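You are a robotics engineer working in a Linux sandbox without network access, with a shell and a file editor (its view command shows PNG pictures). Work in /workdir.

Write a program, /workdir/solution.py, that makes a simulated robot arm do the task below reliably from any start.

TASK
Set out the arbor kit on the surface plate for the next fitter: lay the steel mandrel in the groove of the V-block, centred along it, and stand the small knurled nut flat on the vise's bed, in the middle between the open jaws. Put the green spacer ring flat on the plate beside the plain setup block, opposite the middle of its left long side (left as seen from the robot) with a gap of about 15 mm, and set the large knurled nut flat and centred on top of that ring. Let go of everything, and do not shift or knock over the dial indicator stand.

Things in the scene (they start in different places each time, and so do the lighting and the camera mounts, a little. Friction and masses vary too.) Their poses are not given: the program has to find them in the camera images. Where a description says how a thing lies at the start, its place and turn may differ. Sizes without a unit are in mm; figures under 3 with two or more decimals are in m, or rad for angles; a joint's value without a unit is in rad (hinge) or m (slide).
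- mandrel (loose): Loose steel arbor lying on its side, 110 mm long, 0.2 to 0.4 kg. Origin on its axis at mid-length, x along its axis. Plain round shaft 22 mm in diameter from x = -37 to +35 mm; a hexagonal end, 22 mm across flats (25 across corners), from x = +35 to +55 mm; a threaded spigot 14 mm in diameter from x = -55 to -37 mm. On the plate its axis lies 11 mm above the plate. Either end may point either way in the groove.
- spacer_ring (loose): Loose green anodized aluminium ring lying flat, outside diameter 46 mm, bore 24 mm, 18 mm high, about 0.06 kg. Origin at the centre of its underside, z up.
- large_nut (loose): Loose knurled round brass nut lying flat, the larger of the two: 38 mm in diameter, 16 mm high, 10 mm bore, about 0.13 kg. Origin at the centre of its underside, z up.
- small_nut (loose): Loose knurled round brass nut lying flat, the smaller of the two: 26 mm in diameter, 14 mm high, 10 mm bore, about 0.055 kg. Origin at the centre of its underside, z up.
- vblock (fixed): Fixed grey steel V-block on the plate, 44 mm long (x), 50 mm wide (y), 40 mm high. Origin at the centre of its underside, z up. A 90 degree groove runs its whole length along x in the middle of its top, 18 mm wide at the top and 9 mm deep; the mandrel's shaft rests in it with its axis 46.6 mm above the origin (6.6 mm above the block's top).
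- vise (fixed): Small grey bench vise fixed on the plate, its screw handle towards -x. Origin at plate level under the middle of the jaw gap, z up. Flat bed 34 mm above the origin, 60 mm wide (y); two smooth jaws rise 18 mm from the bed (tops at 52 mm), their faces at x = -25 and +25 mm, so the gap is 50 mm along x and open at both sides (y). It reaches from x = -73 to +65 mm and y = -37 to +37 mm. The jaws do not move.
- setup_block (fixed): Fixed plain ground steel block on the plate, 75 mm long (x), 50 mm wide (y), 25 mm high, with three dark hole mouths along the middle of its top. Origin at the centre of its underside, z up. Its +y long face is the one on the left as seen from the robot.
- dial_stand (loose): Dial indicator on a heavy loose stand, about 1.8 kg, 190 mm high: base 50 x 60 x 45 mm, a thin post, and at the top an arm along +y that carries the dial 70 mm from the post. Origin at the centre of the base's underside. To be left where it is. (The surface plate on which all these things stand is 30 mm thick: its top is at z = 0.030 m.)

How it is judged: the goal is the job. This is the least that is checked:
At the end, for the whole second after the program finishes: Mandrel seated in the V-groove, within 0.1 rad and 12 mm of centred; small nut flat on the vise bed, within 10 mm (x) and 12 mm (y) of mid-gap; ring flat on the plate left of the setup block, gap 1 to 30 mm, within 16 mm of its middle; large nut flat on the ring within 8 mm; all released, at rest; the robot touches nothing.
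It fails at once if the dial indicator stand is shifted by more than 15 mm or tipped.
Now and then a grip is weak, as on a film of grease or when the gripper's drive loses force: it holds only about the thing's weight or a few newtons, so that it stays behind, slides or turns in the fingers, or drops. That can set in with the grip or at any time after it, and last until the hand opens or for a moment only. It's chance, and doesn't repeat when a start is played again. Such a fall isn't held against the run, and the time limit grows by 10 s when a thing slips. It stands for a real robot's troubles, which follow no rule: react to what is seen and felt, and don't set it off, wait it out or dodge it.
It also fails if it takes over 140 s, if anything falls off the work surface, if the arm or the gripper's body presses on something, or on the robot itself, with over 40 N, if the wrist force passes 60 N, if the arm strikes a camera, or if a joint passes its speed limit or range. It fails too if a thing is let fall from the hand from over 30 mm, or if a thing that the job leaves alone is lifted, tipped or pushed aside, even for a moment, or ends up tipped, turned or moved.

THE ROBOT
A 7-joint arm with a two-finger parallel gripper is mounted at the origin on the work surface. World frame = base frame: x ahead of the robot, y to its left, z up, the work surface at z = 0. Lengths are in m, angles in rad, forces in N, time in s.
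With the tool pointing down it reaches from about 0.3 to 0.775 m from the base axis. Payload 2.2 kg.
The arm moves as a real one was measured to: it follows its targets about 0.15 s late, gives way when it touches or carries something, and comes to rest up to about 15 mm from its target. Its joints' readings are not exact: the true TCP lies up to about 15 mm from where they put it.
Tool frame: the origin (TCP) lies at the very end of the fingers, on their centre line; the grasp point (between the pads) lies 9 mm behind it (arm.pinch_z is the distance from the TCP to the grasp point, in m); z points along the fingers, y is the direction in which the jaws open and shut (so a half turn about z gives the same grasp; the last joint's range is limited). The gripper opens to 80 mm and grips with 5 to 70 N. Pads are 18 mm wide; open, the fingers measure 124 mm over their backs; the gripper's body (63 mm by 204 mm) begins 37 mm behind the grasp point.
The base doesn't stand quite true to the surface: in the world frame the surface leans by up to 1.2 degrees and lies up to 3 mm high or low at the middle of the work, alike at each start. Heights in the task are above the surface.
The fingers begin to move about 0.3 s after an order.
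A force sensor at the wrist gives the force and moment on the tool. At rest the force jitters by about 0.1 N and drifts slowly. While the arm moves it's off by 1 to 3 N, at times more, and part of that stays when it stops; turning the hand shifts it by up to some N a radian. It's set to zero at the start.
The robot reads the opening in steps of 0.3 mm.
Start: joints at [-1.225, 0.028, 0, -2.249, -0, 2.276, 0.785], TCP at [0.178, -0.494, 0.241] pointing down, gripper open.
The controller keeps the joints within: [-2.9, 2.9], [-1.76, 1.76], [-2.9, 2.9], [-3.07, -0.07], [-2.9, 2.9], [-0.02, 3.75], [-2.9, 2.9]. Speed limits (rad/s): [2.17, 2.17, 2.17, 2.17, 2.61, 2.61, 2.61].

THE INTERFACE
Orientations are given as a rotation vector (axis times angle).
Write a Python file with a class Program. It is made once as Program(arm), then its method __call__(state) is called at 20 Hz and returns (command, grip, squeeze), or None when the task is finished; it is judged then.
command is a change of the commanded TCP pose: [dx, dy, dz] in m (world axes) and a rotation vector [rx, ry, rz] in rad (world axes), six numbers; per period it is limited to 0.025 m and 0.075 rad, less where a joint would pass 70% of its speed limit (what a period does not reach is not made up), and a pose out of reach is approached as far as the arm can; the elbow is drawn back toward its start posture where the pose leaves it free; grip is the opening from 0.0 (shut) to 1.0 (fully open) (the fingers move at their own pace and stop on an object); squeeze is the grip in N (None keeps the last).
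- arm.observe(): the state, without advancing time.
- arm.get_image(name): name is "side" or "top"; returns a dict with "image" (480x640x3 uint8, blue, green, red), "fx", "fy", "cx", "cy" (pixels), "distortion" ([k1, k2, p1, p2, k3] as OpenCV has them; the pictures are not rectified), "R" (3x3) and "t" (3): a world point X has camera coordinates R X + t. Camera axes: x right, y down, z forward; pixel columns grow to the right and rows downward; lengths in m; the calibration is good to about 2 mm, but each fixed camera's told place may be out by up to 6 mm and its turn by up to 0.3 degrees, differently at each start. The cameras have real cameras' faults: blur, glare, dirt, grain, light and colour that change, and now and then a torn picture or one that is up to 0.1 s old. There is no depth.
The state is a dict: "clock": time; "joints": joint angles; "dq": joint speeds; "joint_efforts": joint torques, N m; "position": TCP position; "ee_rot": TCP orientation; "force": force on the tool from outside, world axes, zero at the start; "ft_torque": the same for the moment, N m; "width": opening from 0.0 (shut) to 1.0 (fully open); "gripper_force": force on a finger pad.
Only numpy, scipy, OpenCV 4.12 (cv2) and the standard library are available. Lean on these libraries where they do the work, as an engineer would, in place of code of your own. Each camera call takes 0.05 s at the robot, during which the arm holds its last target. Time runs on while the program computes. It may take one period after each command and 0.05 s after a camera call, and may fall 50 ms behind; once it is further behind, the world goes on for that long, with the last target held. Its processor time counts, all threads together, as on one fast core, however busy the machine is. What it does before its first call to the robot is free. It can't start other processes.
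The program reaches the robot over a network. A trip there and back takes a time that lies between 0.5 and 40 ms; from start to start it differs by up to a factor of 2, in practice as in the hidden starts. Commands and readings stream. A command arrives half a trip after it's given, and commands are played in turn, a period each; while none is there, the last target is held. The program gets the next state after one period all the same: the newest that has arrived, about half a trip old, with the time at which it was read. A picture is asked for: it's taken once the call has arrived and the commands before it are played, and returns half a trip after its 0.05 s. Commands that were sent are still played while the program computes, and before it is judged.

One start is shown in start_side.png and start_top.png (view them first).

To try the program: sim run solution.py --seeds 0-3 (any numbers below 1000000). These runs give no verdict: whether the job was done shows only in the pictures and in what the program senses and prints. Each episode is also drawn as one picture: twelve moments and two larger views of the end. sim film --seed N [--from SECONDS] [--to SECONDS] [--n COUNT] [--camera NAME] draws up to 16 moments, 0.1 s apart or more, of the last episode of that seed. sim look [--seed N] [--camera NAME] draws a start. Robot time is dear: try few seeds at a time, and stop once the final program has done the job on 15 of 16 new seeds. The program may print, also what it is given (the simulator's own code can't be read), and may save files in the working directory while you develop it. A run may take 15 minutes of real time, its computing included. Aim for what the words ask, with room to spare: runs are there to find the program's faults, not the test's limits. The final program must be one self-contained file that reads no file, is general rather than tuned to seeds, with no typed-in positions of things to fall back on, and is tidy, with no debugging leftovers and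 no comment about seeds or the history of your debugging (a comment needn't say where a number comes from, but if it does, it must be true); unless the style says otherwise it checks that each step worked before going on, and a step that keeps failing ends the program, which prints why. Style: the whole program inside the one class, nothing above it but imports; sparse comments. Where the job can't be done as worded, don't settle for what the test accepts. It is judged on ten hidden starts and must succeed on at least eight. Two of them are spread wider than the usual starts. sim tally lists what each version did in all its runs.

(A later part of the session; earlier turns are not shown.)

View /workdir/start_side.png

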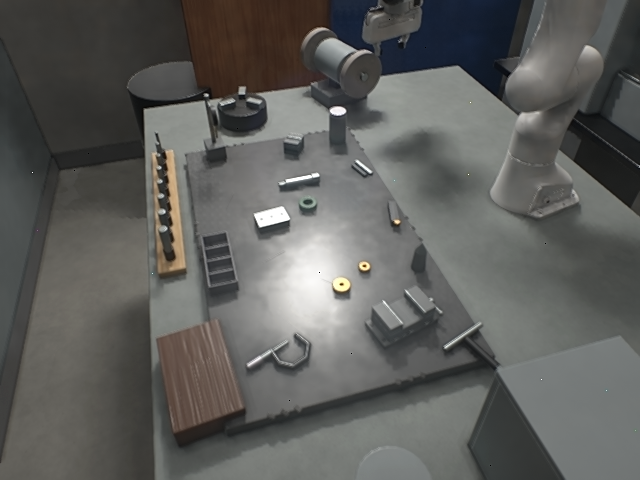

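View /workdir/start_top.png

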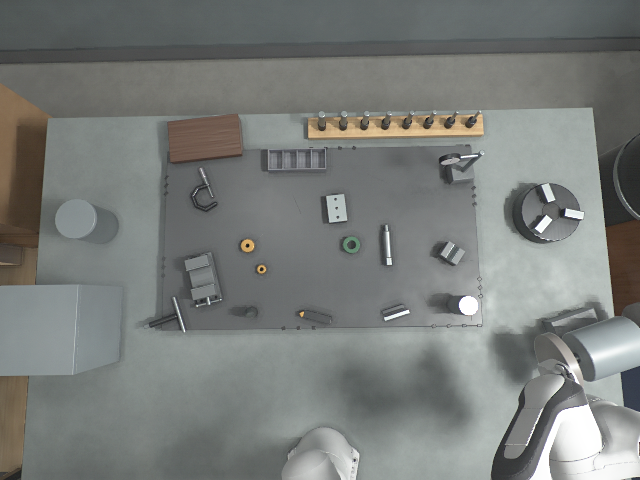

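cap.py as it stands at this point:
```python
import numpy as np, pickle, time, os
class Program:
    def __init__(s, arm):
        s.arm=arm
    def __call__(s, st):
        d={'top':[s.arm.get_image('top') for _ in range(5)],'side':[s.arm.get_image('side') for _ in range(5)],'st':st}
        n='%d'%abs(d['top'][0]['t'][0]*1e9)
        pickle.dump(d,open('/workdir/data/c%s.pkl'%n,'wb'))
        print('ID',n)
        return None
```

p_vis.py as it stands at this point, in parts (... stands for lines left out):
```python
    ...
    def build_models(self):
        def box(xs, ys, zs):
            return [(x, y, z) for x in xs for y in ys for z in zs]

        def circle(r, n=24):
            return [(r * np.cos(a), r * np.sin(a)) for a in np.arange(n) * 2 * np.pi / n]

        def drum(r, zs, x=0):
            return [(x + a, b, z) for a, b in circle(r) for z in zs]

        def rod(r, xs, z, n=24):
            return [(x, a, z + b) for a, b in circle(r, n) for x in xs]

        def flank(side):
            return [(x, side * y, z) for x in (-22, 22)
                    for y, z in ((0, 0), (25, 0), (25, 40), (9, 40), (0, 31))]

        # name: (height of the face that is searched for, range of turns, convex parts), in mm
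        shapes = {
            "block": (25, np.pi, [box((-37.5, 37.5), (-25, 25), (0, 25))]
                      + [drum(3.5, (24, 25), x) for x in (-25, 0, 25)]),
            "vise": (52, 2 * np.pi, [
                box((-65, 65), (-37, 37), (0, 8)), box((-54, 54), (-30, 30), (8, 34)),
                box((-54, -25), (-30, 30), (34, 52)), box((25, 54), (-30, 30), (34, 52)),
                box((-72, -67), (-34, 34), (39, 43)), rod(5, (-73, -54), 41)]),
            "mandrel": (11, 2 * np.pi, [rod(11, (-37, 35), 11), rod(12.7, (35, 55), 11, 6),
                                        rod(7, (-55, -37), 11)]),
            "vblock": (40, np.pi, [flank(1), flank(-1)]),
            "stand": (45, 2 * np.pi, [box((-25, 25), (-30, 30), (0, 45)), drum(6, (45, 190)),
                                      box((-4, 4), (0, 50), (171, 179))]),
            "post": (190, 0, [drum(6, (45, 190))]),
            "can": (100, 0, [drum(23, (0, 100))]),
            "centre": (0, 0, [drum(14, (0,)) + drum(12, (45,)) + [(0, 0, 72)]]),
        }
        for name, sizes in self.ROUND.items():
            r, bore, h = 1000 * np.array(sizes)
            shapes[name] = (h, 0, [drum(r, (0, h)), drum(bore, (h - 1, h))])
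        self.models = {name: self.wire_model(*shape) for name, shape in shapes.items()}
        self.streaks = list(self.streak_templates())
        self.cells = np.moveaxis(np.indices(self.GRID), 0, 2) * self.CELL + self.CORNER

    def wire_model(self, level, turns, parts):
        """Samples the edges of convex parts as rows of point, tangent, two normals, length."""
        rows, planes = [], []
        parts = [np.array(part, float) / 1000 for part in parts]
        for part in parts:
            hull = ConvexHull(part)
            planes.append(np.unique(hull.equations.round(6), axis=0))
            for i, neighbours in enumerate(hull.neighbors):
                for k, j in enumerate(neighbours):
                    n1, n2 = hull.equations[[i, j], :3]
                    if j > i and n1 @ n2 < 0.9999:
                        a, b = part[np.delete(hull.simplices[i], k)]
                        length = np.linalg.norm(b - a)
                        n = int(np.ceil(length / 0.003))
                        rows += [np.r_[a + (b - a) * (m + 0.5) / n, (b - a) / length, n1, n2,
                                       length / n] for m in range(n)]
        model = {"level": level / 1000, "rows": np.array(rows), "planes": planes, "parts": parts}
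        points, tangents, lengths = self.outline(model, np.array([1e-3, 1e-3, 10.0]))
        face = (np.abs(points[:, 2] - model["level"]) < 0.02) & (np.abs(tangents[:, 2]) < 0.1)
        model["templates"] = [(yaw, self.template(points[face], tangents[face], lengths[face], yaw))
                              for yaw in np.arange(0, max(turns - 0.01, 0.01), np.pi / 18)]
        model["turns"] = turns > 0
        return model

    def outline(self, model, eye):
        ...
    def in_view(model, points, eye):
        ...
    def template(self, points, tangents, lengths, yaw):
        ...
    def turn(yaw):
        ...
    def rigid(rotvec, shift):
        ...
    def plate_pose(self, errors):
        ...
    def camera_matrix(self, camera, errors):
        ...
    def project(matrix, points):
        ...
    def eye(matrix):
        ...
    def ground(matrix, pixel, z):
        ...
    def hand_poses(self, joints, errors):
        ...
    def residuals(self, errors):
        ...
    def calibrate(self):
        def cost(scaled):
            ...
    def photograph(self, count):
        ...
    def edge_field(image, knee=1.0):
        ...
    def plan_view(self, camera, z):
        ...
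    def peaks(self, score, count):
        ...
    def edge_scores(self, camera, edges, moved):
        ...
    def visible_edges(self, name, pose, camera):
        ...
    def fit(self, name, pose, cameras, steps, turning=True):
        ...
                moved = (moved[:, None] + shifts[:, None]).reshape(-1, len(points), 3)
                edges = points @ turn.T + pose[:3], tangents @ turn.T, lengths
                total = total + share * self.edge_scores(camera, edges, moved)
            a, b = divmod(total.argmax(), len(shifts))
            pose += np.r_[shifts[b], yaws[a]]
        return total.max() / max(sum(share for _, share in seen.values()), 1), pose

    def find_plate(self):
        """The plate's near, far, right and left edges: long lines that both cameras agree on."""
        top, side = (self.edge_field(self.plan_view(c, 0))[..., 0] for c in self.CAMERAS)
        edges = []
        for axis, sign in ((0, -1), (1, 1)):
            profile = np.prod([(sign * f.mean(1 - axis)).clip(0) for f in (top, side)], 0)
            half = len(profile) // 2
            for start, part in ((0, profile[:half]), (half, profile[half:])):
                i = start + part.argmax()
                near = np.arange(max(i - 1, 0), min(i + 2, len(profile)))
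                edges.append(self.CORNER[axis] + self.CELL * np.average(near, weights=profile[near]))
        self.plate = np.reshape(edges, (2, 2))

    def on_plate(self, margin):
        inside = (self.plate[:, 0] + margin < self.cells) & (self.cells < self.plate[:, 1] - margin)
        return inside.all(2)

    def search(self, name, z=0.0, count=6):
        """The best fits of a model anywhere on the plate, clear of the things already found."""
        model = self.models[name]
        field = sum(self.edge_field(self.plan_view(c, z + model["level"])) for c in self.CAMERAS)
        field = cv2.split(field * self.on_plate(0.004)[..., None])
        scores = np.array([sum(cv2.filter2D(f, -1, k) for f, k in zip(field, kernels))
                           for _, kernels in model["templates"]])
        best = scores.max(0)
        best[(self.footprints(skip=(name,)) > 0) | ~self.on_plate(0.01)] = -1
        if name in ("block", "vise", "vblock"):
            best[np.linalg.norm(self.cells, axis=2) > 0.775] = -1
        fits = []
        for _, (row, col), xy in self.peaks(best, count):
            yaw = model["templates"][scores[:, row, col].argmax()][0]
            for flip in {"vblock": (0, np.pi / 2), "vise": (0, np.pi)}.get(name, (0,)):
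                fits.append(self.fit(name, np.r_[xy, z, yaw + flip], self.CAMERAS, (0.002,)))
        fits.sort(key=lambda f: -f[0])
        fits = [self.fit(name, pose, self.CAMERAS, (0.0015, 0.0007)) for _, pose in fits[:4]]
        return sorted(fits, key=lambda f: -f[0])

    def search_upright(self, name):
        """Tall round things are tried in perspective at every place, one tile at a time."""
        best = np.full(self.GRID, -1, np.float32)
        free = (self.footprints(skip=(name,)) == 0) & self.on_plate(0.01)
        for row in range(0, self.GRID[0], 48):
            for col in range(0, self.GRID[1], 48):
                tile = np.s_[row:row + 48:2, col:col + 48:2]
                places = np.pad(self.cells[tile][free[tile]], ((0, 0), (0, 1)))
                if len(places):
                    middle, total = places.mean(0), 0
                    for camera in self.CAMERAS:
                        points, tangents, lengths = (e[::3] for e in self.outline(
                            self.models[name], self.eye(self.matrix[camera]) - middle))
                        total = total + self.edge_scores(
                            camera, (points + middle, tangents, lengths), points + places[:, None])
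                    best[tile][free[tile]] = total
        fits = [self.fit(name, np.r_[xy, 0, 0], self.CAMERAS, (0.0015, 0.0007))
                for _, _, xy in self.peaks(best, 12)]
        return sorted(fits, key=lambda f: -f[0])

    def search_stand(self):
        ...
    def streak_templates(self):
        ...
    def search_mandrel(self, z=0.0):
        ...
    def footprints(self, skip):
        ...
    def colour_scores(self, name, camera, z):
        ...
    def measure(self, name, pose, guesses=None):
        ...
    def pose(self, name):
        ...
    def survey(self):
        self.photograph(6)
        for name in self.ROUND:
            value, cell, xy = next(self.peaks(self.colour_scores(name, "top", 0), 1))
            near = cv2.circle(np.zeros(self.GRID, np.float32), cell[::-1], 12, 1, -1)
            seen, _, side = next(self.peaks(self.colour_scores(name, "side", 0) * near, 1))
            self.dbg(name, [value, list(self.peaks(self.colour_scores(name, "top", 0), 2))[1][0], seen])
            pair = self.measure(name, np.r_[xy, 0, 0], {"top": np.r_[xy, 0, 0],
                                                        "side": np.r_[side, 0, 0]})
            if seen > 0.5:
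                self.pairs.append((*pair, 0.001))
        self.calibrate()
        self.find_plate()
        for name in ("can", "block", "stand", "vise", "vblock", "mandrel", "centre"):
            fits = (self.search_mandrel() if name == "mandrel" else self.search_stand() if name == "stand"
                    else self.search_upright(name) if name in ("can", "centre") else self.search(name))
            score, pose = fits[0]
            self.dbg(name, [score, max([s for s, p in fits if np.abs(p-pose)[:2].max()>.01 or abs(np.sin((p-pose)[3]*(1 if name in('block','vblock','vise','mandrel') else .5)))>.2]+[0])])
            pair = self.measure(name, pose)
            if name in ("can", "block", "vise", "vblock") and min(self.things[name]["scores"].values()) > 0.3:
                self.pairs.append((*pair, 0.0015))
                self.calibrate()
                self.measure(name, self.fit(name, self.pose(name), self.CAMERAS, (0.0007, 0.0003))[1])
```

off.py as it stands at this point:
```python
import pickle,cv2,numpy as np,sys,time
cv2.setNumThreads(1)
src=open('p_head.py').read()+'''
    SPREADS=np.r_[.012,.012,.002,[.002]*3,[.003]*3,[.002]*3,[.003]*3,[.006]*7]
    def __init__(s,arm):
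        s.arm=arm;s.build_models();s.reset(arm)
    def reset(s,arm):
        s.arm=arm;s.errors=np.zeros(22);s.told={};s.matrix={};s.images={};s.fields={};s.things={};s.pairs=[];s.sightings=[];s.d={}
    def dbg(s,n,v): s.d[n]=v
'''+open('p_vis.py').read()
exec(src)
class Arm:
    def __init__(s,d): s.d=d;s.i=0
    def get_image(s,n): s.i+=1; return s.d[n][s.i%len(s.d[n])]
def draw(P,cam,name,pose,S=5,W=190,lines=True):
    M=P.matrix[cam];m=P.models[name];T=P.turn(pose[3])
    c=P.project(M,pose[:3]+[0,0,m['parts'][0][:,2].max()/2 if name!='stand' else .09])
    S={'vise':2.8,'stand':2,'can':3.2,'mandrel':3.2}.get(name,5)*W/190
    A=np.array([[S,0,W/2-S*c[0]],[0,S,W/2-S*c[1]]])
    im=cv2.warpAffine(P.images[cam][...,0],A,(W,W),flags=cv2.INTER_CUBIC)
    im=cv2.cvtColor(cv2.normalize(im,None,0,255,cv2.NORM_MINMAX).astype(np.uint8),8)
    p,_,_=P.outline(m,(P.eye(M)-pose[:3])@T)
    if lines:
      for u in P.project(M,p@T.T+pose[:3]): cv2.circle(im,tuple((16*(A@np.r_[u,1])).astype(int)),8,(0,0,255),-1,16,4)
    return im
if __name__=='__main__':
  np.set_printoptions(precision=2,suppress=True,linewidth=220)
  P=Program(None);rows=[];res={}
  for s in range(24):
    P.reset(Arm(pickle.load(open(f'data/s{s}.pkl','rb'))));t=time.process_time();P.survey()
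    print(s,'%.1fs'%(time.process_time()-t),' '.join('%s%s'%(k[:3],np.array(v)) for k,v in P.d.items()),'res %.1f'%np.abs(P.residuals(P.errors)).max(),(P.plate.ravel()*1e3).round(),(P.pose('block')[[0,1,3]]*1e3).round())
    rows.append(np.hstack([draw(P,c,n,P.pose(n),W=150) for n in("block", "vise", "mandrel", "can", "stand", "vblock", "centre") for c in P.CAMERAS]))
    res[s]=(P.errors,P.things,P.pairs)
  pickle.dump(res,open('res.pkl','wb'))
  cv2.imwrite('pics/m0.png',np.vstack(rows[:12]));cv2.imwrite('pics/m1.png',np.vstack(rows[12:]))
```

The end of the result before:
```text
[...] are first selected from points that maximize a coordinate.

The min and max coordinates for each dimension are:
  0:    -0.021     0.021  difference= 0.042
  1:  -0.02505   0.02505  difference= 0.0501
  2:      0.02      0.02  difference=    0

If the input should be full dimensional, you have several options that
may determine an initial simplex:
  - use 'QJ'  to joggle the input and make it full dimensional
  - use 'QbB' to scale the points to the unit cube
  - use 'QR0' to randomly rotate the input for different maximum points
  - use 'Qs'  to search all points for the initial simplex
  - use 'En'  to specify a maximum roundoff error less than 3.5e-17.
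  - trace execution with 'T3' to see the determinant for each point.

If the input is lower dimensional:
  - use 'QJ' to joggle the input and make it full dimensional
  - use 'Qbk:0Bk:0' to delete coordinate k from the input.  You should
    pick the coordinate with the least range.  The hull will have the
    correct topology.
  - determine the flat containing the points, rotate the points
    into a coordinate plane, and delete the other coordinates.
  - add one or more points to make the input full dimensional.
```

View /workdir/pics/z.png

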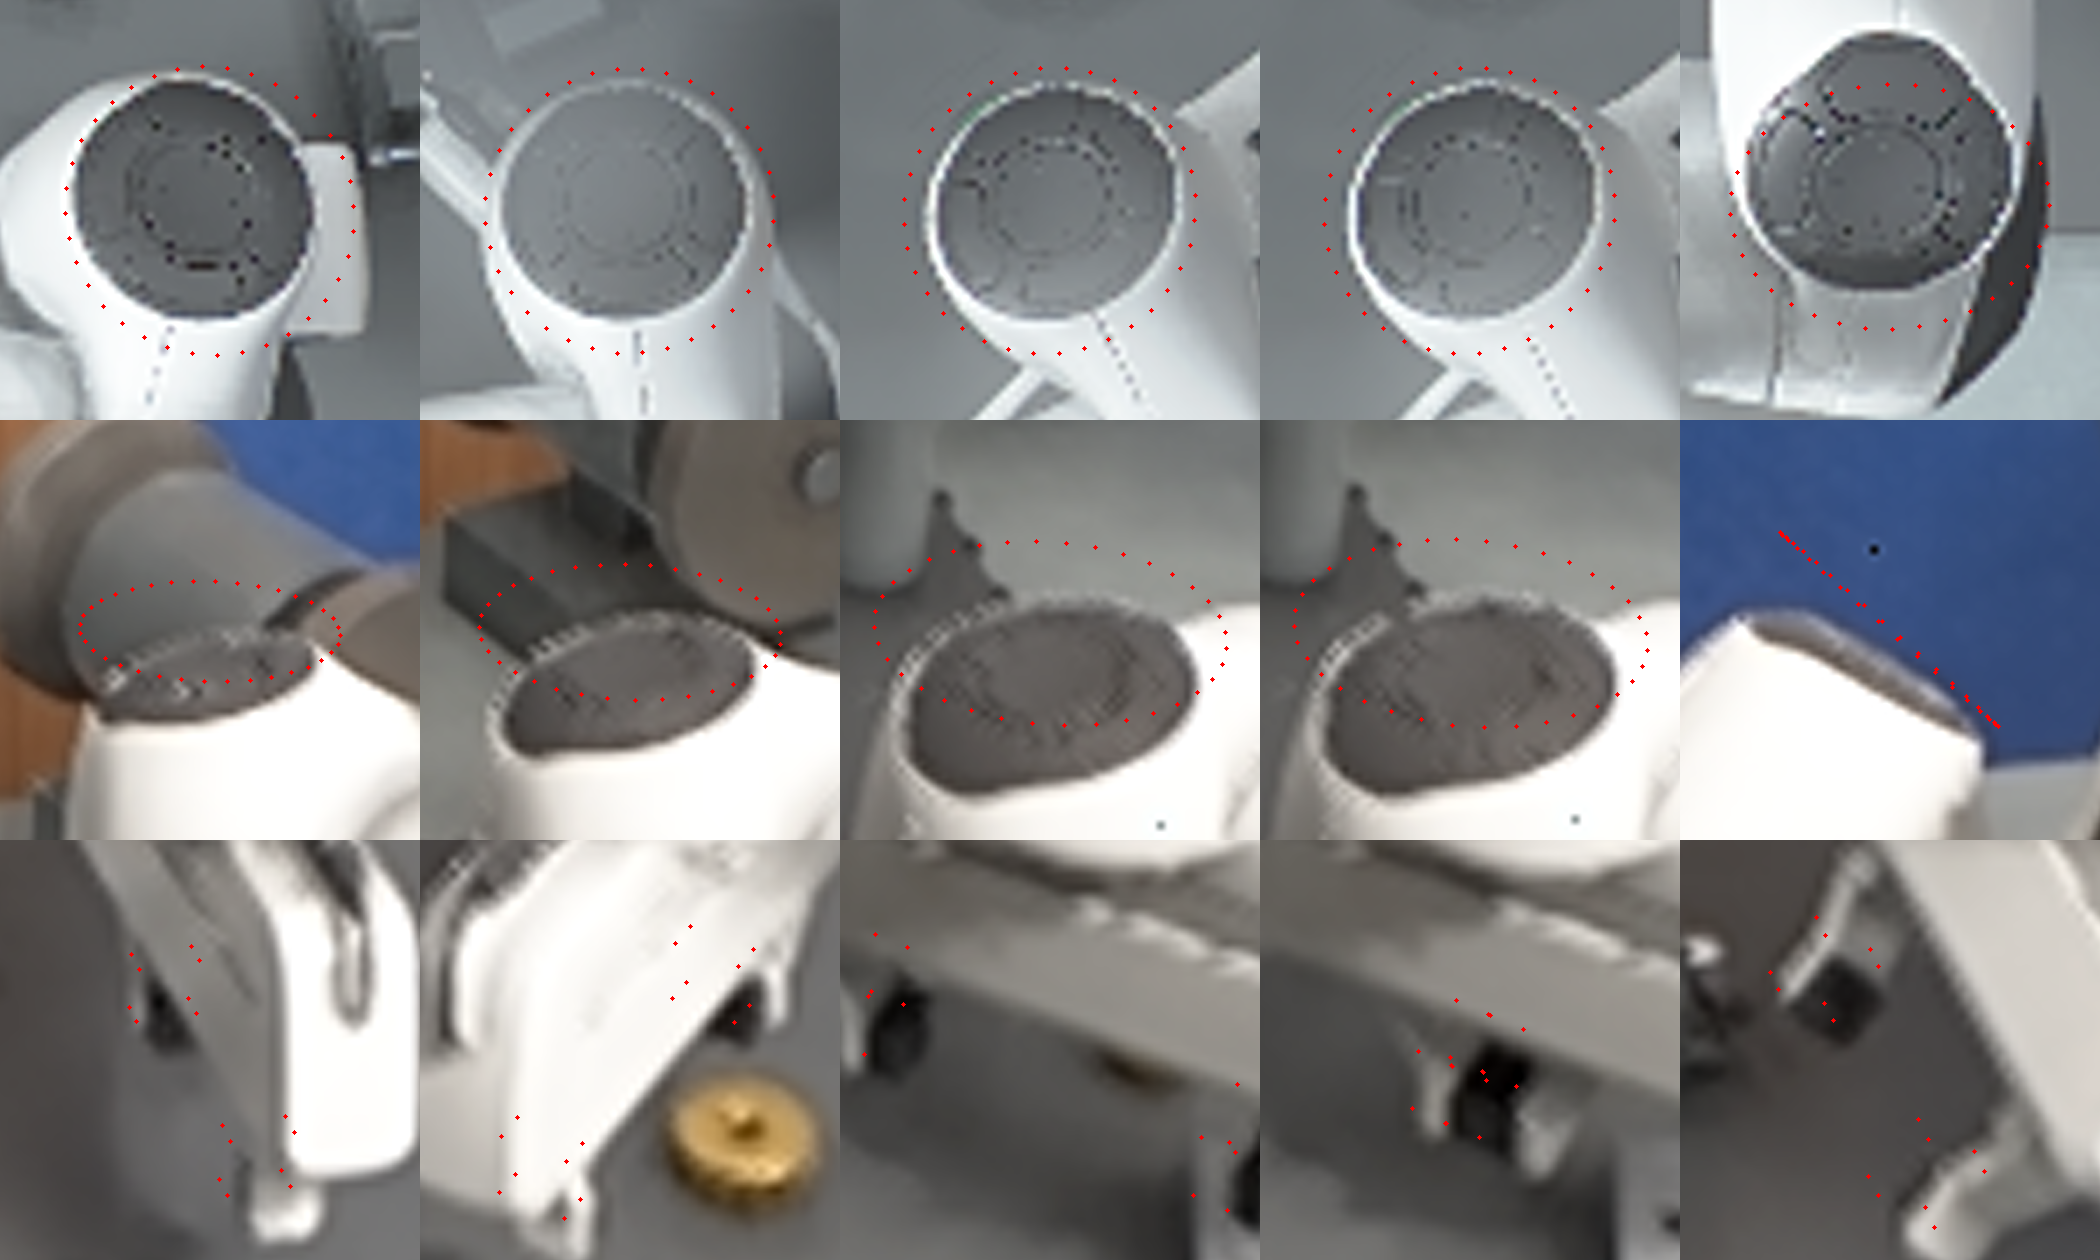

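```bash
cd /workdir; export OMP_NUM_THREADS=1 OPENBLAS_NUM_THREADS=1; sed -i "s/                v=ev(q)/                try: v=ev(q)\n                except Exception: continue/" tune.py; python3 tune.py
sim run cap.py --seeds 24-59 > o.txt; awk '/^seed/{s=$2; sub(":","",s)} /ID/{print "mv data/c"$2".pkl data/s"s".pkl"}' o.txt | sh; ls data | wc -l
```

```text
('vise', np.float64(0.4638858860672581), np.float64(0.49708687723788564), array([ 6. , 50.5, 51. , 52.5, 52. , 69.5, 34.5, 30.5,  3. ,  5. , 31. ,
       68. ]))
('can', np.float64(0.6134136281085768), np.float64(0.614487496261325), array([ 23.5, 100.5]))
('centre', np.float64(0.4806238329662098), np.float64(0.5363612437572494), array([16. , 13. , 51.5, 74. ]))
('stand', np.float64(0.4668940016777087), np.float64(0.4913776150916102), array([  6. , 170.5,   2.5,  44.5]))
('vblock', np.float64(0.5019367175711048), np.float64(0.5207830612673976), array([23.5, 24. , 17.5]))
('block', np.float64(0.6862552686021332), np.float64(0.6930382370085647), array([ 5., 25.]))
61
```

```bash
cd /workdir; python3 - <<'E'
s=open('p_vis.py').read()
a=s.index('            "block": (25'); b=s.index("        for name, sizes in self.ROUND")
s=s[:a]+'''            "plate": (0, 0, [box((-250, 250), (-430, 430), (-30, 0))]),
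            "block": (25, np.pi, [box((-37.5, 37.5), (-25, 25), (0, 25))]
                      + [drum(4.5, (24, 25), x) for x in (-25, 0, 25)]),
            "vise": (52, np.pi, [
                box((-65, 65), (-37, 37), (0, 6)), box((-51, 51), (-30, 30), (6, 34)),
                box((-52, -25), (-31, 31), (34, 52)), box((25, 52), (-31, 31), (34, 52)),
                box((-72, -67), (-34, 34), (28, 33)), rod(5, (-73, -52), 30.5)]),
            "mandrel": (11, np.pi, [rod(11, (-37, 35), 11), rod(12.7, (35, 55), 11, 6),
                                    rod(7, (-55, -37), 11)]),
            "vblock": (40, np.pi, [flank(1), flank(-1)]),
            "stand": (45, np.pi, [box((-25, 25), (-30, 30), (0, 45)), drum(6, (45, 190)),
                                  box((-3, 3), (0, 45), (168, 174))]),
            "post": (190, 0, [drum(6, (45, 190))]),
            "can": (100, 0, [drum(23.5, (0, 100))]),
            "centre": (0, 0, [drum(16, (0,)) + drum(13, (51,)) + [(0, 0, 75)]]),
        }
'''+s[b:]
s=s.replace('''        model["templates"] = [(yaw, self.template(points[face], tangents[face], lengths[face], yaw))
                              for yaw in np.arange(0, max(turns - 0.01, 0.01), np.pi / 18)]
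        model["turns"] = turns > 0
''','''        model["templates"] = [(yaw, self.template(points[face], tangents[face], lengths[face], yaw))
                              for yaw in np.arange(18 * turns) * np.pi / 18]
''').replace('"parts": parts}','"parts": parts,\n                 "turns": turns}')
import re
s=re.sub(r'\((\d+), np.pi, \[',r'(\1, True, [',s); s=re.sub(r'": \((\d+), 0, \[',r'": (\1, False, [',s); s=s.replace("(h, 0, [drum","(h, False, [drum").replace("range of turns","whether its turn matters")
a=s.index("    def find_plate"); b=s.index("    def on_plate")
s=s[:a]+'''    def find_plate(self):
        field = sum(self.edge_field(self.plan_view(c, 0))[..., 0] for c in self.CAMERAS)
        half, middle = self.models["plate"]["parts"][0].max(0)[:2], []
        for axis, sign in ((0, -1), (1, 1)):
            profile, span = sign * field.mean(1 - axis), round(2 * half[axis] / self.CELL)
            first = (profile[:-span] + profile[span:]).argmax()
            middle.append(self.CORNER[axis] + self.CELL * first + half[axis])
        _, pose = self.fit("plate", np.r_[middle, 0, 0], self.CAMERAS, (0.002, 0.0007))
        self.plate = np.c_[pose[:2] - half, pose[:2] + half]

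'''+s[b:]
s=s.replace('''{"vblock": (0, np.pi / 2), "vise": (0, np.pi)}''','''{"vblock": (0, np.pi / 2), "vise": (0, np.pi), "stand": np.arange(4) * np.pi / 2}''')
s=s.replace('''        return sorted(fits, key=lambda f: -f[0])

    def streak''','''        return sorted(fits + self.search("stand"), key=lambda f: -f[0])

    def streak''')
s=s.rstrip()+"\n        self.find_plate()\n\n"
open('p_vis.py','w').write(s)
s=open('off.py').read()
a=s.index("if __name__")
s=s[:a]+'''def job(s):
    P.reset(Arm(pickle.load(open(f'data/s{s}.pkl','rb'))));t=time.process_time();P.survey()
    b=P.pose('block');n=P.turn(b[3])[:2,1];n=n*np.sign(n[1])
    txt=' '.join(map(str,(s,'%.1fs'%(time.process_time()-t),' '.join('%s%s'%(k[:3],np.array(v)) for k,v in P.d.items()),'res %.1f'%np.abs(P.residuals(P.errors)).max(),(P.plate[:,1]*1e3).round(),'room',round(1e3*(P.plate[1,1]-(b[:2]+n*.063)[1])))))
    return txt,np.hstack([draw(P,c,n,P.pose(n),W=140) for n in("block", "vise", "mandrel", "can", "stand", "vblock", "centre") for c in P.CAMERAS]),(P.errors,P.things,P.pairs,P.plate)
if __name__=='__main__':
  np.set_printoptions(precision=2,suppress=True,linewidth=220)
  from multiprocessing import Pool
  P=Program(None);out=Pool(4).map(job,range(60))
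  for o in out: print(o[0])
  pickle.dump([o[2] for o in out],open('res.pkl','wb'))
  for g in range(4): cv2.imwrite(f'pics/m{g}.png',np.vstack([o[1] for o in out[15*g:15*g+15]]))
'''
open('off.py','w').write(s)
E
export OMP_NUM_THREADS=1 OPENBLAS_NUM_THREADS=1; python3 off.py
```

View /workdir/pics/m2.png

```text
0 2.8s rin[0.97 0.13 0.86] lar[0.95 0.64 0.84] sma[0.95 0.69 0.79] can[0.62 0.31] blo[0.75 0.33] sta[0.23 0.21] vis[0.51 0.  ] vbl[0.47 0.27] man[1.38 1.02] cen[0.54 0.45] res 1.2 [832. 434.] room 120
1 2.5s rin[0.98 0.36 0.82] lar[0.98 0.62 0.82] sma[0.93 0.65 0.73] can[0.57 0.31] blo[0.73 0.35] sta[0.51 0.41] vis[0.57 0.  ] vbl[0.48 0.3 ] man[1.09 0.92] cen[0.55 0.32] res 0.8 [832. 435.] room 11
2 2.7s rin[0.96 0.12 0.64] lar[0.98 0.65 0.83] sma[0.93 0.66 0.71] can[0.64 0.3 ] blo[0.69 0.31] sta[0.47 0.41] vis[0.34 0.  ] vbl[0.52 0.31] man[1.05 0.8 ] cen[0.57 0.37] res 4.0 [841. 435.] room 472
3 2.6s rin[0.98 0.14 0.7 ] lar[0.97 0.64 0.8 ] sma[0.95 0.65 0.74] can[0.66 0.37] blo[0.77 0.32] sta[0.56 0.5 ] vis[0.52 0.  ] vbl[0.46 0.27] man[1.26 0.96] cen[0.55 0.3 ] res 2.1 [832. 430.] room 175
4 2.7s rin[0.97 0.11 0.8 ] lar[0.97 0.64 0.87] sma[0.96 0.69 0.79] can[0.6  0.33] blo[0.66 0.29] sta[0.49 0.38] vis[0.48 0.  ] vbl[0.53 0.29] man[1.26 0.99] cen[0.64 0.46] res 1.5 [829. 431.] room 437
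5 2.5s rin[0.97 0.09 0.64] lar[0.97 0.64 0.75] sma[0.93 0.68 0.77] can[0.61 0.35] blo[0.63 0.34] sta[0.4  0.35] vis[0.51 0.  ] vbl[0.4  0.37] man[1.16 0.89] cen[0.69 0.36] res 1.9 [836. 438.] room 715
6 2.8s rin[0.96 0.1  0.85] lar[0.96 0.63 0.84] sma[0.93 0.68 0.76] can[0.57 0.25] blo[0.59 0.41] sta[0.45 0.37] vis[0.45 0.  ] vbl[0.52 0.3 ] man[1.27 0.96] cen[0.49 0.37] res 1.5 [829. 431.] room 711
7 2.6s rin[0.96 0.16 0.71] lar[0.97 0.63 0.82] sma[0.87 0.68 0.76] can[0.6 0.3] blo[0.78 0.36] sta[0.57 0.48] vis[0.51 0.  ] vbl[0.47 0.29] man[1.4  1.03] cen[0.57 0.41] res 1.0 [831. 429.] room 134
8 2.7s rin[0.96 0.3  0.88] lar[0.97 0.61 0.75] sma[0.93 0.68 0.71] can[0.61 0.32] blo[0.65 0.32] sta[0.52 0.43] vis[0.52 0.  ] vbl[0.44 0.3 ] man[1.28 1.17] cen[0.63 0.32] res 2.1 [827. 428.] room 725
9 2.5s rin[0.96 0.22 0.74] lar[0.93 0.63 0.8 ] sma[0.9  0.57 0.78] can[0.53 0.35] blo[0.7  0.38] sta[0.5  0.45] vis[0.46 0.  ] vbl[0.46 0.24] man[1.24 0.98] cen[0.51 0.34] res 2.5 [833. 436.] room 53
10 2.7s rin[0.98 0.11 0.71] lar[0.96 0.63 0.85] sma[0.94 0.64 0.77] can[0.6  0.27] blo[0.7  0.37] sta[0.55 0.46] vis[0.44 0.  ] vbl[0.49 0.31] man[1.24 0.97] cen[0.57 0.45] res 1.5 [829. 436.] room -13
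11 2.5s rin[0.97 0.11 0.72] lar[0.99 0.64 0.88] sma[0.96 0.65 0.74] can[0.58 0.32] blo[0.66 0.35] sta[0.5  0.43] vis[0.55 0.28] vbl[0.49 0.31] man[1.4  1.18] cen[0.48 0.37] res 2.3 [829. 430.] room 715
12 2.7s rin[0.96 0.13 0.89] lar[0.96 0.65 0.74] sma[0.93 0.67 0.69] can[0.57 0.37] blo[0.75 0.27] sta[0.54 0.47] vis[0.44 0.  ] vbl[0.55 0.26] man[1.28 1.04] cen[0.52 0.36] res 2.2 [828. 432.] room -19
13 2.5s rin[0.95 0.18 0.7 ] lar[0.97 0.6  0.9 ] sma[0.95 0.69 0.74] can[0.61 0.27] blo[0.76 0.34] sta[0.45 0.4 ] vis[0.44 0.  ] vbl[0.44 0.3 ] man[1.26 1.  ] cen[0.43 0.39] res 1.6 [831. 434.] room 88
14 2.9s rin[0.99 0.11 0.76] lar[0.97 0.64 0.79] sma[0.97 0.66 0.74] can[0.51 0.33] blo[0.71 0.33] sta[0.58 0.48] vis[0.54 0.  ] vbl[0.47 0.29] man[1.22 0.85] cen[0.47 0.38] res 2.1 [831. 431.] room 60
15 2.7s rin[0.98 0.13 0.86] lar[0.99 0.6  0.86] sma[0.95 0.66 0.77] can[0.64 0.32] blo[0.65 0.28] sta[0.56 0.49] vis[0.54 0.26] vbl[0.52 0.31] man[1.31 1.06] cen[0.52 0.36] res 1.7 [830. 432.] room 665
16 2.7s rin[0.96 0.15 0.7 ] lar[0.97 0.65 0.72] sma[0.9  0.65 0.69] can[0.56 0.5 ] blo[0.64 0.49] sta[0.5  0.46] vis[0.41 0.  ] vbl[0.55 0.48] man[1.18 0.83] cen[0.53 0.3 ] res 2.5 [829. 426.] room 50
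17 2.8s rin[0.98 0.13 0.65] lar[0.97 0.64 0.86] sma[0.94 0.68 0.78] can[0.66 0.31] blo[0.53 0.31] sta[0.5 0.4] vis[0.5 0. ] vbl[0.53 0.42] man[1.25 0.96] cen[0.5  0.32] res 1.1 [828. 434.] room 682
18 2.8s rin[0.98 0.15 0.77] lar[0.89 0.68 0.8 ] sma[0.89 0.58 0.75] can[0.55 0.28] blo[0.63 0.31] sta[0.46 0.37] vis[0.58 0.36] vbl[0.55 0.36] man[1.28 1.04] cen[0.67 0.32] res 0.7 [832. 436.] room 621
19 3.0s rin[0.98 0.1  0.59] lar[0.97 0.62 0.65] sma[0.94 0.7  0.65] can[0.72 0.42] blo[0.52 0.42] sta[0.51 0.43] vis[0.51 0.  ] vbl[0.37 0.33] man[1.14 0.91] cen[0.62 0.39] res 7.2 [837. 432.] room 44
20 2.7s rin[0.97 0.26 0.76] lar[0.97 0.62 0.87] sma[0.94 0.67 0.76] can[0.59 0.37] blo[0.7 0.3] sta[0.51 0.42] vis[0.53 0.  ] vbl[0.57 0.23] man[1.58 1.16] cen[0.57 0.38] res 0.9 [831. 427.] room 632
21 2.9s rin[0.97 0.1  0.75] lar[0.96 0.61 0.82] sma[0.96 0.68 0.75] can[0.56 0.33] blo[0.66 0.33] sta[0.44 0.38] vis[0.46 0.  ] vbl[0.47 0.3 ] man[1.24 0.88] cen[0.48 0.35] res 1.7 [831. 435.] room 535
22 2.7s rin[0.96 0.21 0.82] lar[0.95 0.64 0.86] sma[0.97 0.65 0.73] can[0.61 0.36] blo[0.69 0.38] sta[0.47 0.41] vis[0.57 0.  ] vbl[0.52 0.29] man[1.56 1.15] cen[0.48 0.41] res 0.9 [829. 430.] room 718
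23 2.9s rin[0.99 0.12 0.76] lar[0.96 0.63 0.86] sma[0.93 0.66 0.84] can[0.52 0.31] blo[0.75 0.36] sta[0.62 0.53] vis[0.51 0.  ] vbl[0.54 0.23] man[1.3  1.04] cen[0.57 0.34] res 2.1 [830. 427.] room 291
24 2.6s rin[0.97 0.1  0.85] lar[0.96 0.64 0.88] sma[0.93 0.7  0.74] can[0.58 0.33] blo[0.69 0.34] sta[0.45 0.41] vis[0.38 0.31] vbl[0.53 0.42] man[1.31 1.  ] cen[0.53 0.35] res 2.2 [830. 434.] room 392
25 2.9s rin[0.98 0.13 0.77] lar[0.96 0.63 0.85] sma[0.95 0.67 0.78] can[0.52 0.31] blo[0.72 0.3 ] sta[0.5  0.46] vis[0.46 0.  ] vbl[0.45 0.27] man[1.22 1.01] cen[0.56 0.3 ] res 2.0 [828. 432.] room 49
26 2.7s rin[0.97 0.25 0.67] lar[0.98 0.64 0.8 ] sma[0.93 0.67 0.75] can[0.61 0.3 ] blo[0.73 0.37] sta[0.53 0.47] vis[0.58 0.34] vbl[0.46 0.26] man[1.38 1.07] cen[0.58 0.44] res 1.9 [829. 431.] room 56
27 3.0s rin[0.96 0.11 0.69] lar[0.97 0.66 0.9 ] sma[0.92 0.66 0.74] can[0.58 0.34] blo[0.75 0.49] sta[0.56 0.46] vis[0.45 0.  ] vbl[0.58 0.42] man[1.37 1.12] cen[0.5  0.32] res 1.3 [832. 430.] room 434
28 2.9s rin[0.97 0.13 0.75] lar[0.98 0.63 0.84] sma[0.96 0.68 0.88] can[0.6  0.29] blo[0.75 0.31] sta[0.55 0.52] vis[0.5 0. ] vbl[0.43 0.25] man[1.33 1.02] cen[0.5 0.4] res 1.3 [831. 434.] room -15
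29 2.9s rin[0.97 0.09 0.65] lar[0.97 0.63 0.83] sma[0.94 0.65 0.77] can[0.6  0.35] blo[0.74 0.36] sta[0.52 0.4 ] vis[0.49 0.  ] vbl[0.54 0.48] man[1.49 1.11] cen[0.5 0.4] res 1.0 [830. 432.] room 458
30 3.0s rin[0.97 0.12 0.9 ] lar[0.97 0.63 0.68] sma[0.96 0.69 0.74] can[0.65 0.45] blo[0.69 0.39] sta[0.51 0.46] vis[0.49 0.  ] vbl[0.51 0.34] man[1.1  1.05] cen[0.57 0.39] res 3.3 [828. 427.] room 541
31 3.0s rin[0.91 0.12 0.81] lar[0.98 0.63 0.82] sma[0.94 0.64 0.71] can[0.58 0.34] blo[0.68 0.38] sta[0.46 0.4 ] vis[0.43 0.  ] vbl[0.5 0.3] man[1.32 1.04] cen[0.49 0.33] res 1.3 [830. 432.] room 225
32 3.8s rin[0.96 0.06 0.79] lar[0.98 0.63 0.82] sma[0.96 0.68 0.73] can[0.62 0.33] blo[0.61 0.34] sta[0.46 0.37] vis[0.52 0.  ] vbl[0.54 0.31] man[1.25 0.94] cen[0.5  0.31] res 1.4 [831. 438.] room 654
33 4.7s rin[0.96 0.1  0.7 ] lar[0.98 0.63 0.85] sma[0.95 0.67 0.81] can[0.7  0.39] blo[0.78 0.39] sta[0.45 0.38] vis[0.45 0.  ] vbl[0.51 0.34] man[1.24 0.98] cen[0.6  0.32] res 2.1 [826. 432.] room -15
34 5.2s rin[0.96 0.18 0.76] lar[0.96 0.62 0.92] sma[0.94 0.7  0.75] can[0.62 0.32] blo[0.59 0.31] sta[0.52 0.42] vis[0.52 0.  ] vbl[0.57 0.27] man[1.12 0.87] cen[0.58 0.39] res 1.4 [829. 431.] room 685
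35 3.9s rin[0.97 0.11 0.73] lar[0.98 0.64 0.85] sma[0.95 0.68 0.83] can[0.66 0.32] blo[0.65 0.33] sta[0.6  0.51] vis[0.53 0.  ] vbl[0.45 0.29] man[1.27 1.02] cen[0.43 0.36] res 0.9 [826. 433.] room 634
36 3.2s rin[0.99 0.13 0.72] lar[0.97 0.62 0.85] sma[0.93 0.69 0.81] can[0.62 0.31] blo[0.75 0.38] sta[0.53 0.43] vis[0.53 0.  ] vbl[0.58 0.41] man[1.22 0.97] cen[0.63 0.4 ] res 1.6 [828. 430.] room 451
37 3.6s rin[0.98 0.14 0.64] lar[0.95 0.63 0.86] sma[0.93 0.64 0.77] can[0.63 0.35] blo[0.7  0.39] sta[0.48 0.41] vis[0.51 0.  ] vbl[0.47 0.32] man[1.26 0.94] cen[0.68 0.33] res 1.5 [832. 432.] room 317
38 5.3s rin[0.99 0.14 0.83] lar[0.96 0.61 0.9 ] sma[0.94 0.68 0.75] can[0.57 0.33] blo[0.66 0.43] sta[0.55 0.52] vis[0.53 0.  ] vbl[0.56 0.25] man[1.27 1.09] cen[0.46 0.34] res 0.8 [832. 433.] room 606
39 4.1s rin[0.97 0.13 0.75] lar[0.96 0.62 0.91] sma[0.94 0.67 0.83] can[0.61 0.3 ] blo[0.71 0.31] sta[0.53 0.43] vis[0.5 0. ] vbl[0.46 0.31] man[1.03 0.94] cen[0.51 0.5 ] res 2.1 [833. 429.] room 468
40 3.4s rin[0.96 0.14 0.67] lar[0.96 0.66 0.8 ] sma[0.97 0.66 0.77] can[0.64 0.37] blo[0.66 0.36] sta[0.52 0.43] vis[0.49 0.  ] vbl[0.47 0.25] man[1.17 0.89] cen[0.57 0.4 ] res 2.4 [825. 432.] room 449
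41 4.0s rin[0.99 0.08 0.74] lar[0.97 0.64 0.82] sma[0.94 0.7  0.78] can[0.63 0.35] blo[0.7  0.34] sta[0.58 0.49] vis[0.53 0.  ] vbl[0.46 0.25] man[1.28 0.98] cen[0.6  0.33] res 1.9 [828. 432.] room 653
42 3.9s rin[0.97 0.07 0.83] lar[0.97 0.61 0.91] sma[0.95 0.68 0.76] can[0.53 0.3 ] blo[0.65 0.31] sta[0.47 0.38] vis[0.38 0.  ] vbl[0.47 0.17] man[0.98 0.84] cen[0.55 0.32] res 0.8 [834. 430.] room 369
43 4.0s rin[0.97 0.12 0.7 ] lar[0.96 0.61 0.87] sma[0.93 0.67 0.77] can[0.66 0.34] blo[0.7  0.37] sta[0.56 0.46] vis[0.53 0.  ] vbl[0.47 0.3 ] man[1.15 0.9 ] cen[0.73 0.4 ] res 1.1 [827. 432.] room 366
44 3.5s rin[0.95 0.24 0.8 ] lar[0.97 0.63 0.81] sma[0.97 0.65 0.72] can[0.6  0.45] blo[0.72 0.38] sta[0.51 0.42] vis[0.52 0.  ] vbl[0.42 0.26] man[1.49 1.16] cen[0.46 0.41] res 2.4 [834. 430.] room 404
45 4.1s rin[0.98 0.17 0.8 ] lar[0.93 0.67 0.78] sma[0.92 0.53 0.69] can[0.61 0.31] blo[0.67 0.33] sta[0.54 0.45] vis[0.47 0.  ] vbl[0.51 0.28] man[1.22 0.9 ] cen[0.42 0.41] res 1.9 [832. 430.] room -18
46 4.6s rin[0.97 0.34 0.84] lar[0.95 0.64 0.84] sma[0.95 0.66 0.74] can[0.68 0.33] blo[0.73 0.4 ] sta[0.53 0.47] vis[0.44 0.  ] vbl[0.52 0.31] man[1.11 0.85] cen[0.6  0.35] res 1.1 [834. 432.] room 417
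47 4.2s rin[0.98 0.26 0.81] lar[0.96 0.66 0.82] sma[0.96 0.67 0.71] can[0.58 0.34] blo[0.77 0.36] sta[0.51 0.45] vis[0.55 0.  ] vbl[0.41 0.3 ] man[1.5  1.12] cen[0.43 0.43] res 1.9 [832. 438.] room 89
48 4.3s rin[0.94 0.12 0.6 ] lar[0.95 0.59 0.88] sma[0.96 0.7  0.79] can[0.62 0.37] blo[0.69 0.  ] sta[0.43 0.34] vis[0.56 0.  ] vbl[0.49 0.26] man[1.6 1.2] cen[0.58 0.36] res 1.1 [834. 431.] room 526
49 4.5s rin[0.97 0.1  0.72] lar[0.96 0.65 0.81] sma[0.94 0.67 0.81] can[0.59 0.31] blo[0.72 0.38] sta[0.46 0.38] vis[0.55 0.  ] vbl[0.45 0.31] man[1.55 1.16] cen[0.53 0.42] res 2.1 [829. 432.] room 409
50 4.0s rin[0.98 0.08 0.66] lar[0.97 0.62 0.72] sma[0.94 0.68 0.71] can[0.66 0.28] blo[0.47 0.4 ] sta[0.43 0.35] vis[0.44 0.  ] vbl[0.46 0.32] man[1.22 0.99] cen[0.55 0.37] res 7.4 [827. 428.] room 46
51 4.0s rin[0.98 0.1  0.8 ] lar[0.96 0.63 0.79] sma[0.92 0.69 0.76] can[0.58 0.33] blo[0.61 0.39] sta[0.41 0.36] vis[0.52 0.  ] vbl[0.58 0.48] man[1.11 0.97] cen[0.54 0.43] res 1.2 [828. 436.] room 665
52 4.1s rin[0.99 0.09 0.53] lar[0.95 0.62 0.76] sma[0.96 0.7  0.77] can[0.65 0.52] blo[0.57 0.37] sta[0.56 0.46] vis[0.52 0.  ] vbl[0.41 0.34] man[1.28 1.05] cen[0.58 0.38] res 8.0 [832. 428.] room 58
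53 4.2s rin[0.97 0.1  0.73] lar[0.97 0.68 0.81] sma[0.94 0.68 0.53] can[0.71 0.27] blo[0.71 0.35] sta[0.45 0.39] vis[0.55 0.  ] vbl[0.48 0.31] man[1.41 1.1 ] cen[0.58 0.41] res 1.9 [828. 426.] room 631
54 4.0s rin[0.98 0.15 0.83] lar[0.96 0.65 0.85] sma[0.92 0.64 0.76] can[0.67 0.34] blo[0.72 0.4 ] sta[0.44 0.38] vis[0.57 0.3 ] vbl[0.47 0.26] man[1.32 1.01] cen[0.45 0.32] res 2.0 [830. 429.] room 394
55 4.0s rin[0.96 0.08 0.7 ] lar[0.98 0.63 0.87] sma[0.96 0.69 0.78] can[0.52 0.32] blo[0.64 0.37] sta[0.5  0.39] vis[0.46 0.  ] vbl[0.56 0.3 ] man[1.11 0.9 ] cen[0.48 0.32] res 1.7 [829. 434.] room 530
56 4.1s rin[0.96 0.15 0.84] lar[0.9  0.69 0.91] sma[0.83 0.53 0.73] can[0.61 0.28] blo[0.72 0.34] sta[0.54 0.41] vis[0.51 0.  ] vbl[0.53 0.34] man[1.37 1.13] cen[0.57 0.4 ] res 1.8 [834. 429.] room 31
57 4.1s rin[0.96 0.13 0.76] lar[0.97 0.66 0.83] sma[0.95 0.68 0.74] can[0.67 0.36] blo[0.6  0.36] sta[0.59 0.48] vis[0.53 0.  ] vbl[0.58 0.36] man[1.23 0.96] cen[0.5  0.33] res 1.3 [833. 430.] room 760
58 4.3s rin[0.98 0.21 0.74] lar[0.98 0.63 0.93] sma[0.94 0.67 0.83] can[0.56 0.24] blo[0.75 0.33] sta[0.43 0.34] vis[0.5 0. ] vbl[0.54 0.41] man[1.33 1.03] cen[0.44 0.34] res 0.8 [834. 431.] room 266
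59 4.0s rin[0.96 0.28 0.63] lar[0.97 0.63 0.86] sma[0.94 0.69 0.78] can[0.56 0.41] blo[0.76 0.38] sta[0.48 0.39] vis[0.57 0.  ] vbl[0.57 0.42] man[0.99 0.88] cen[0.57 0.42] res 1.7 [830. 431.] room 288
```

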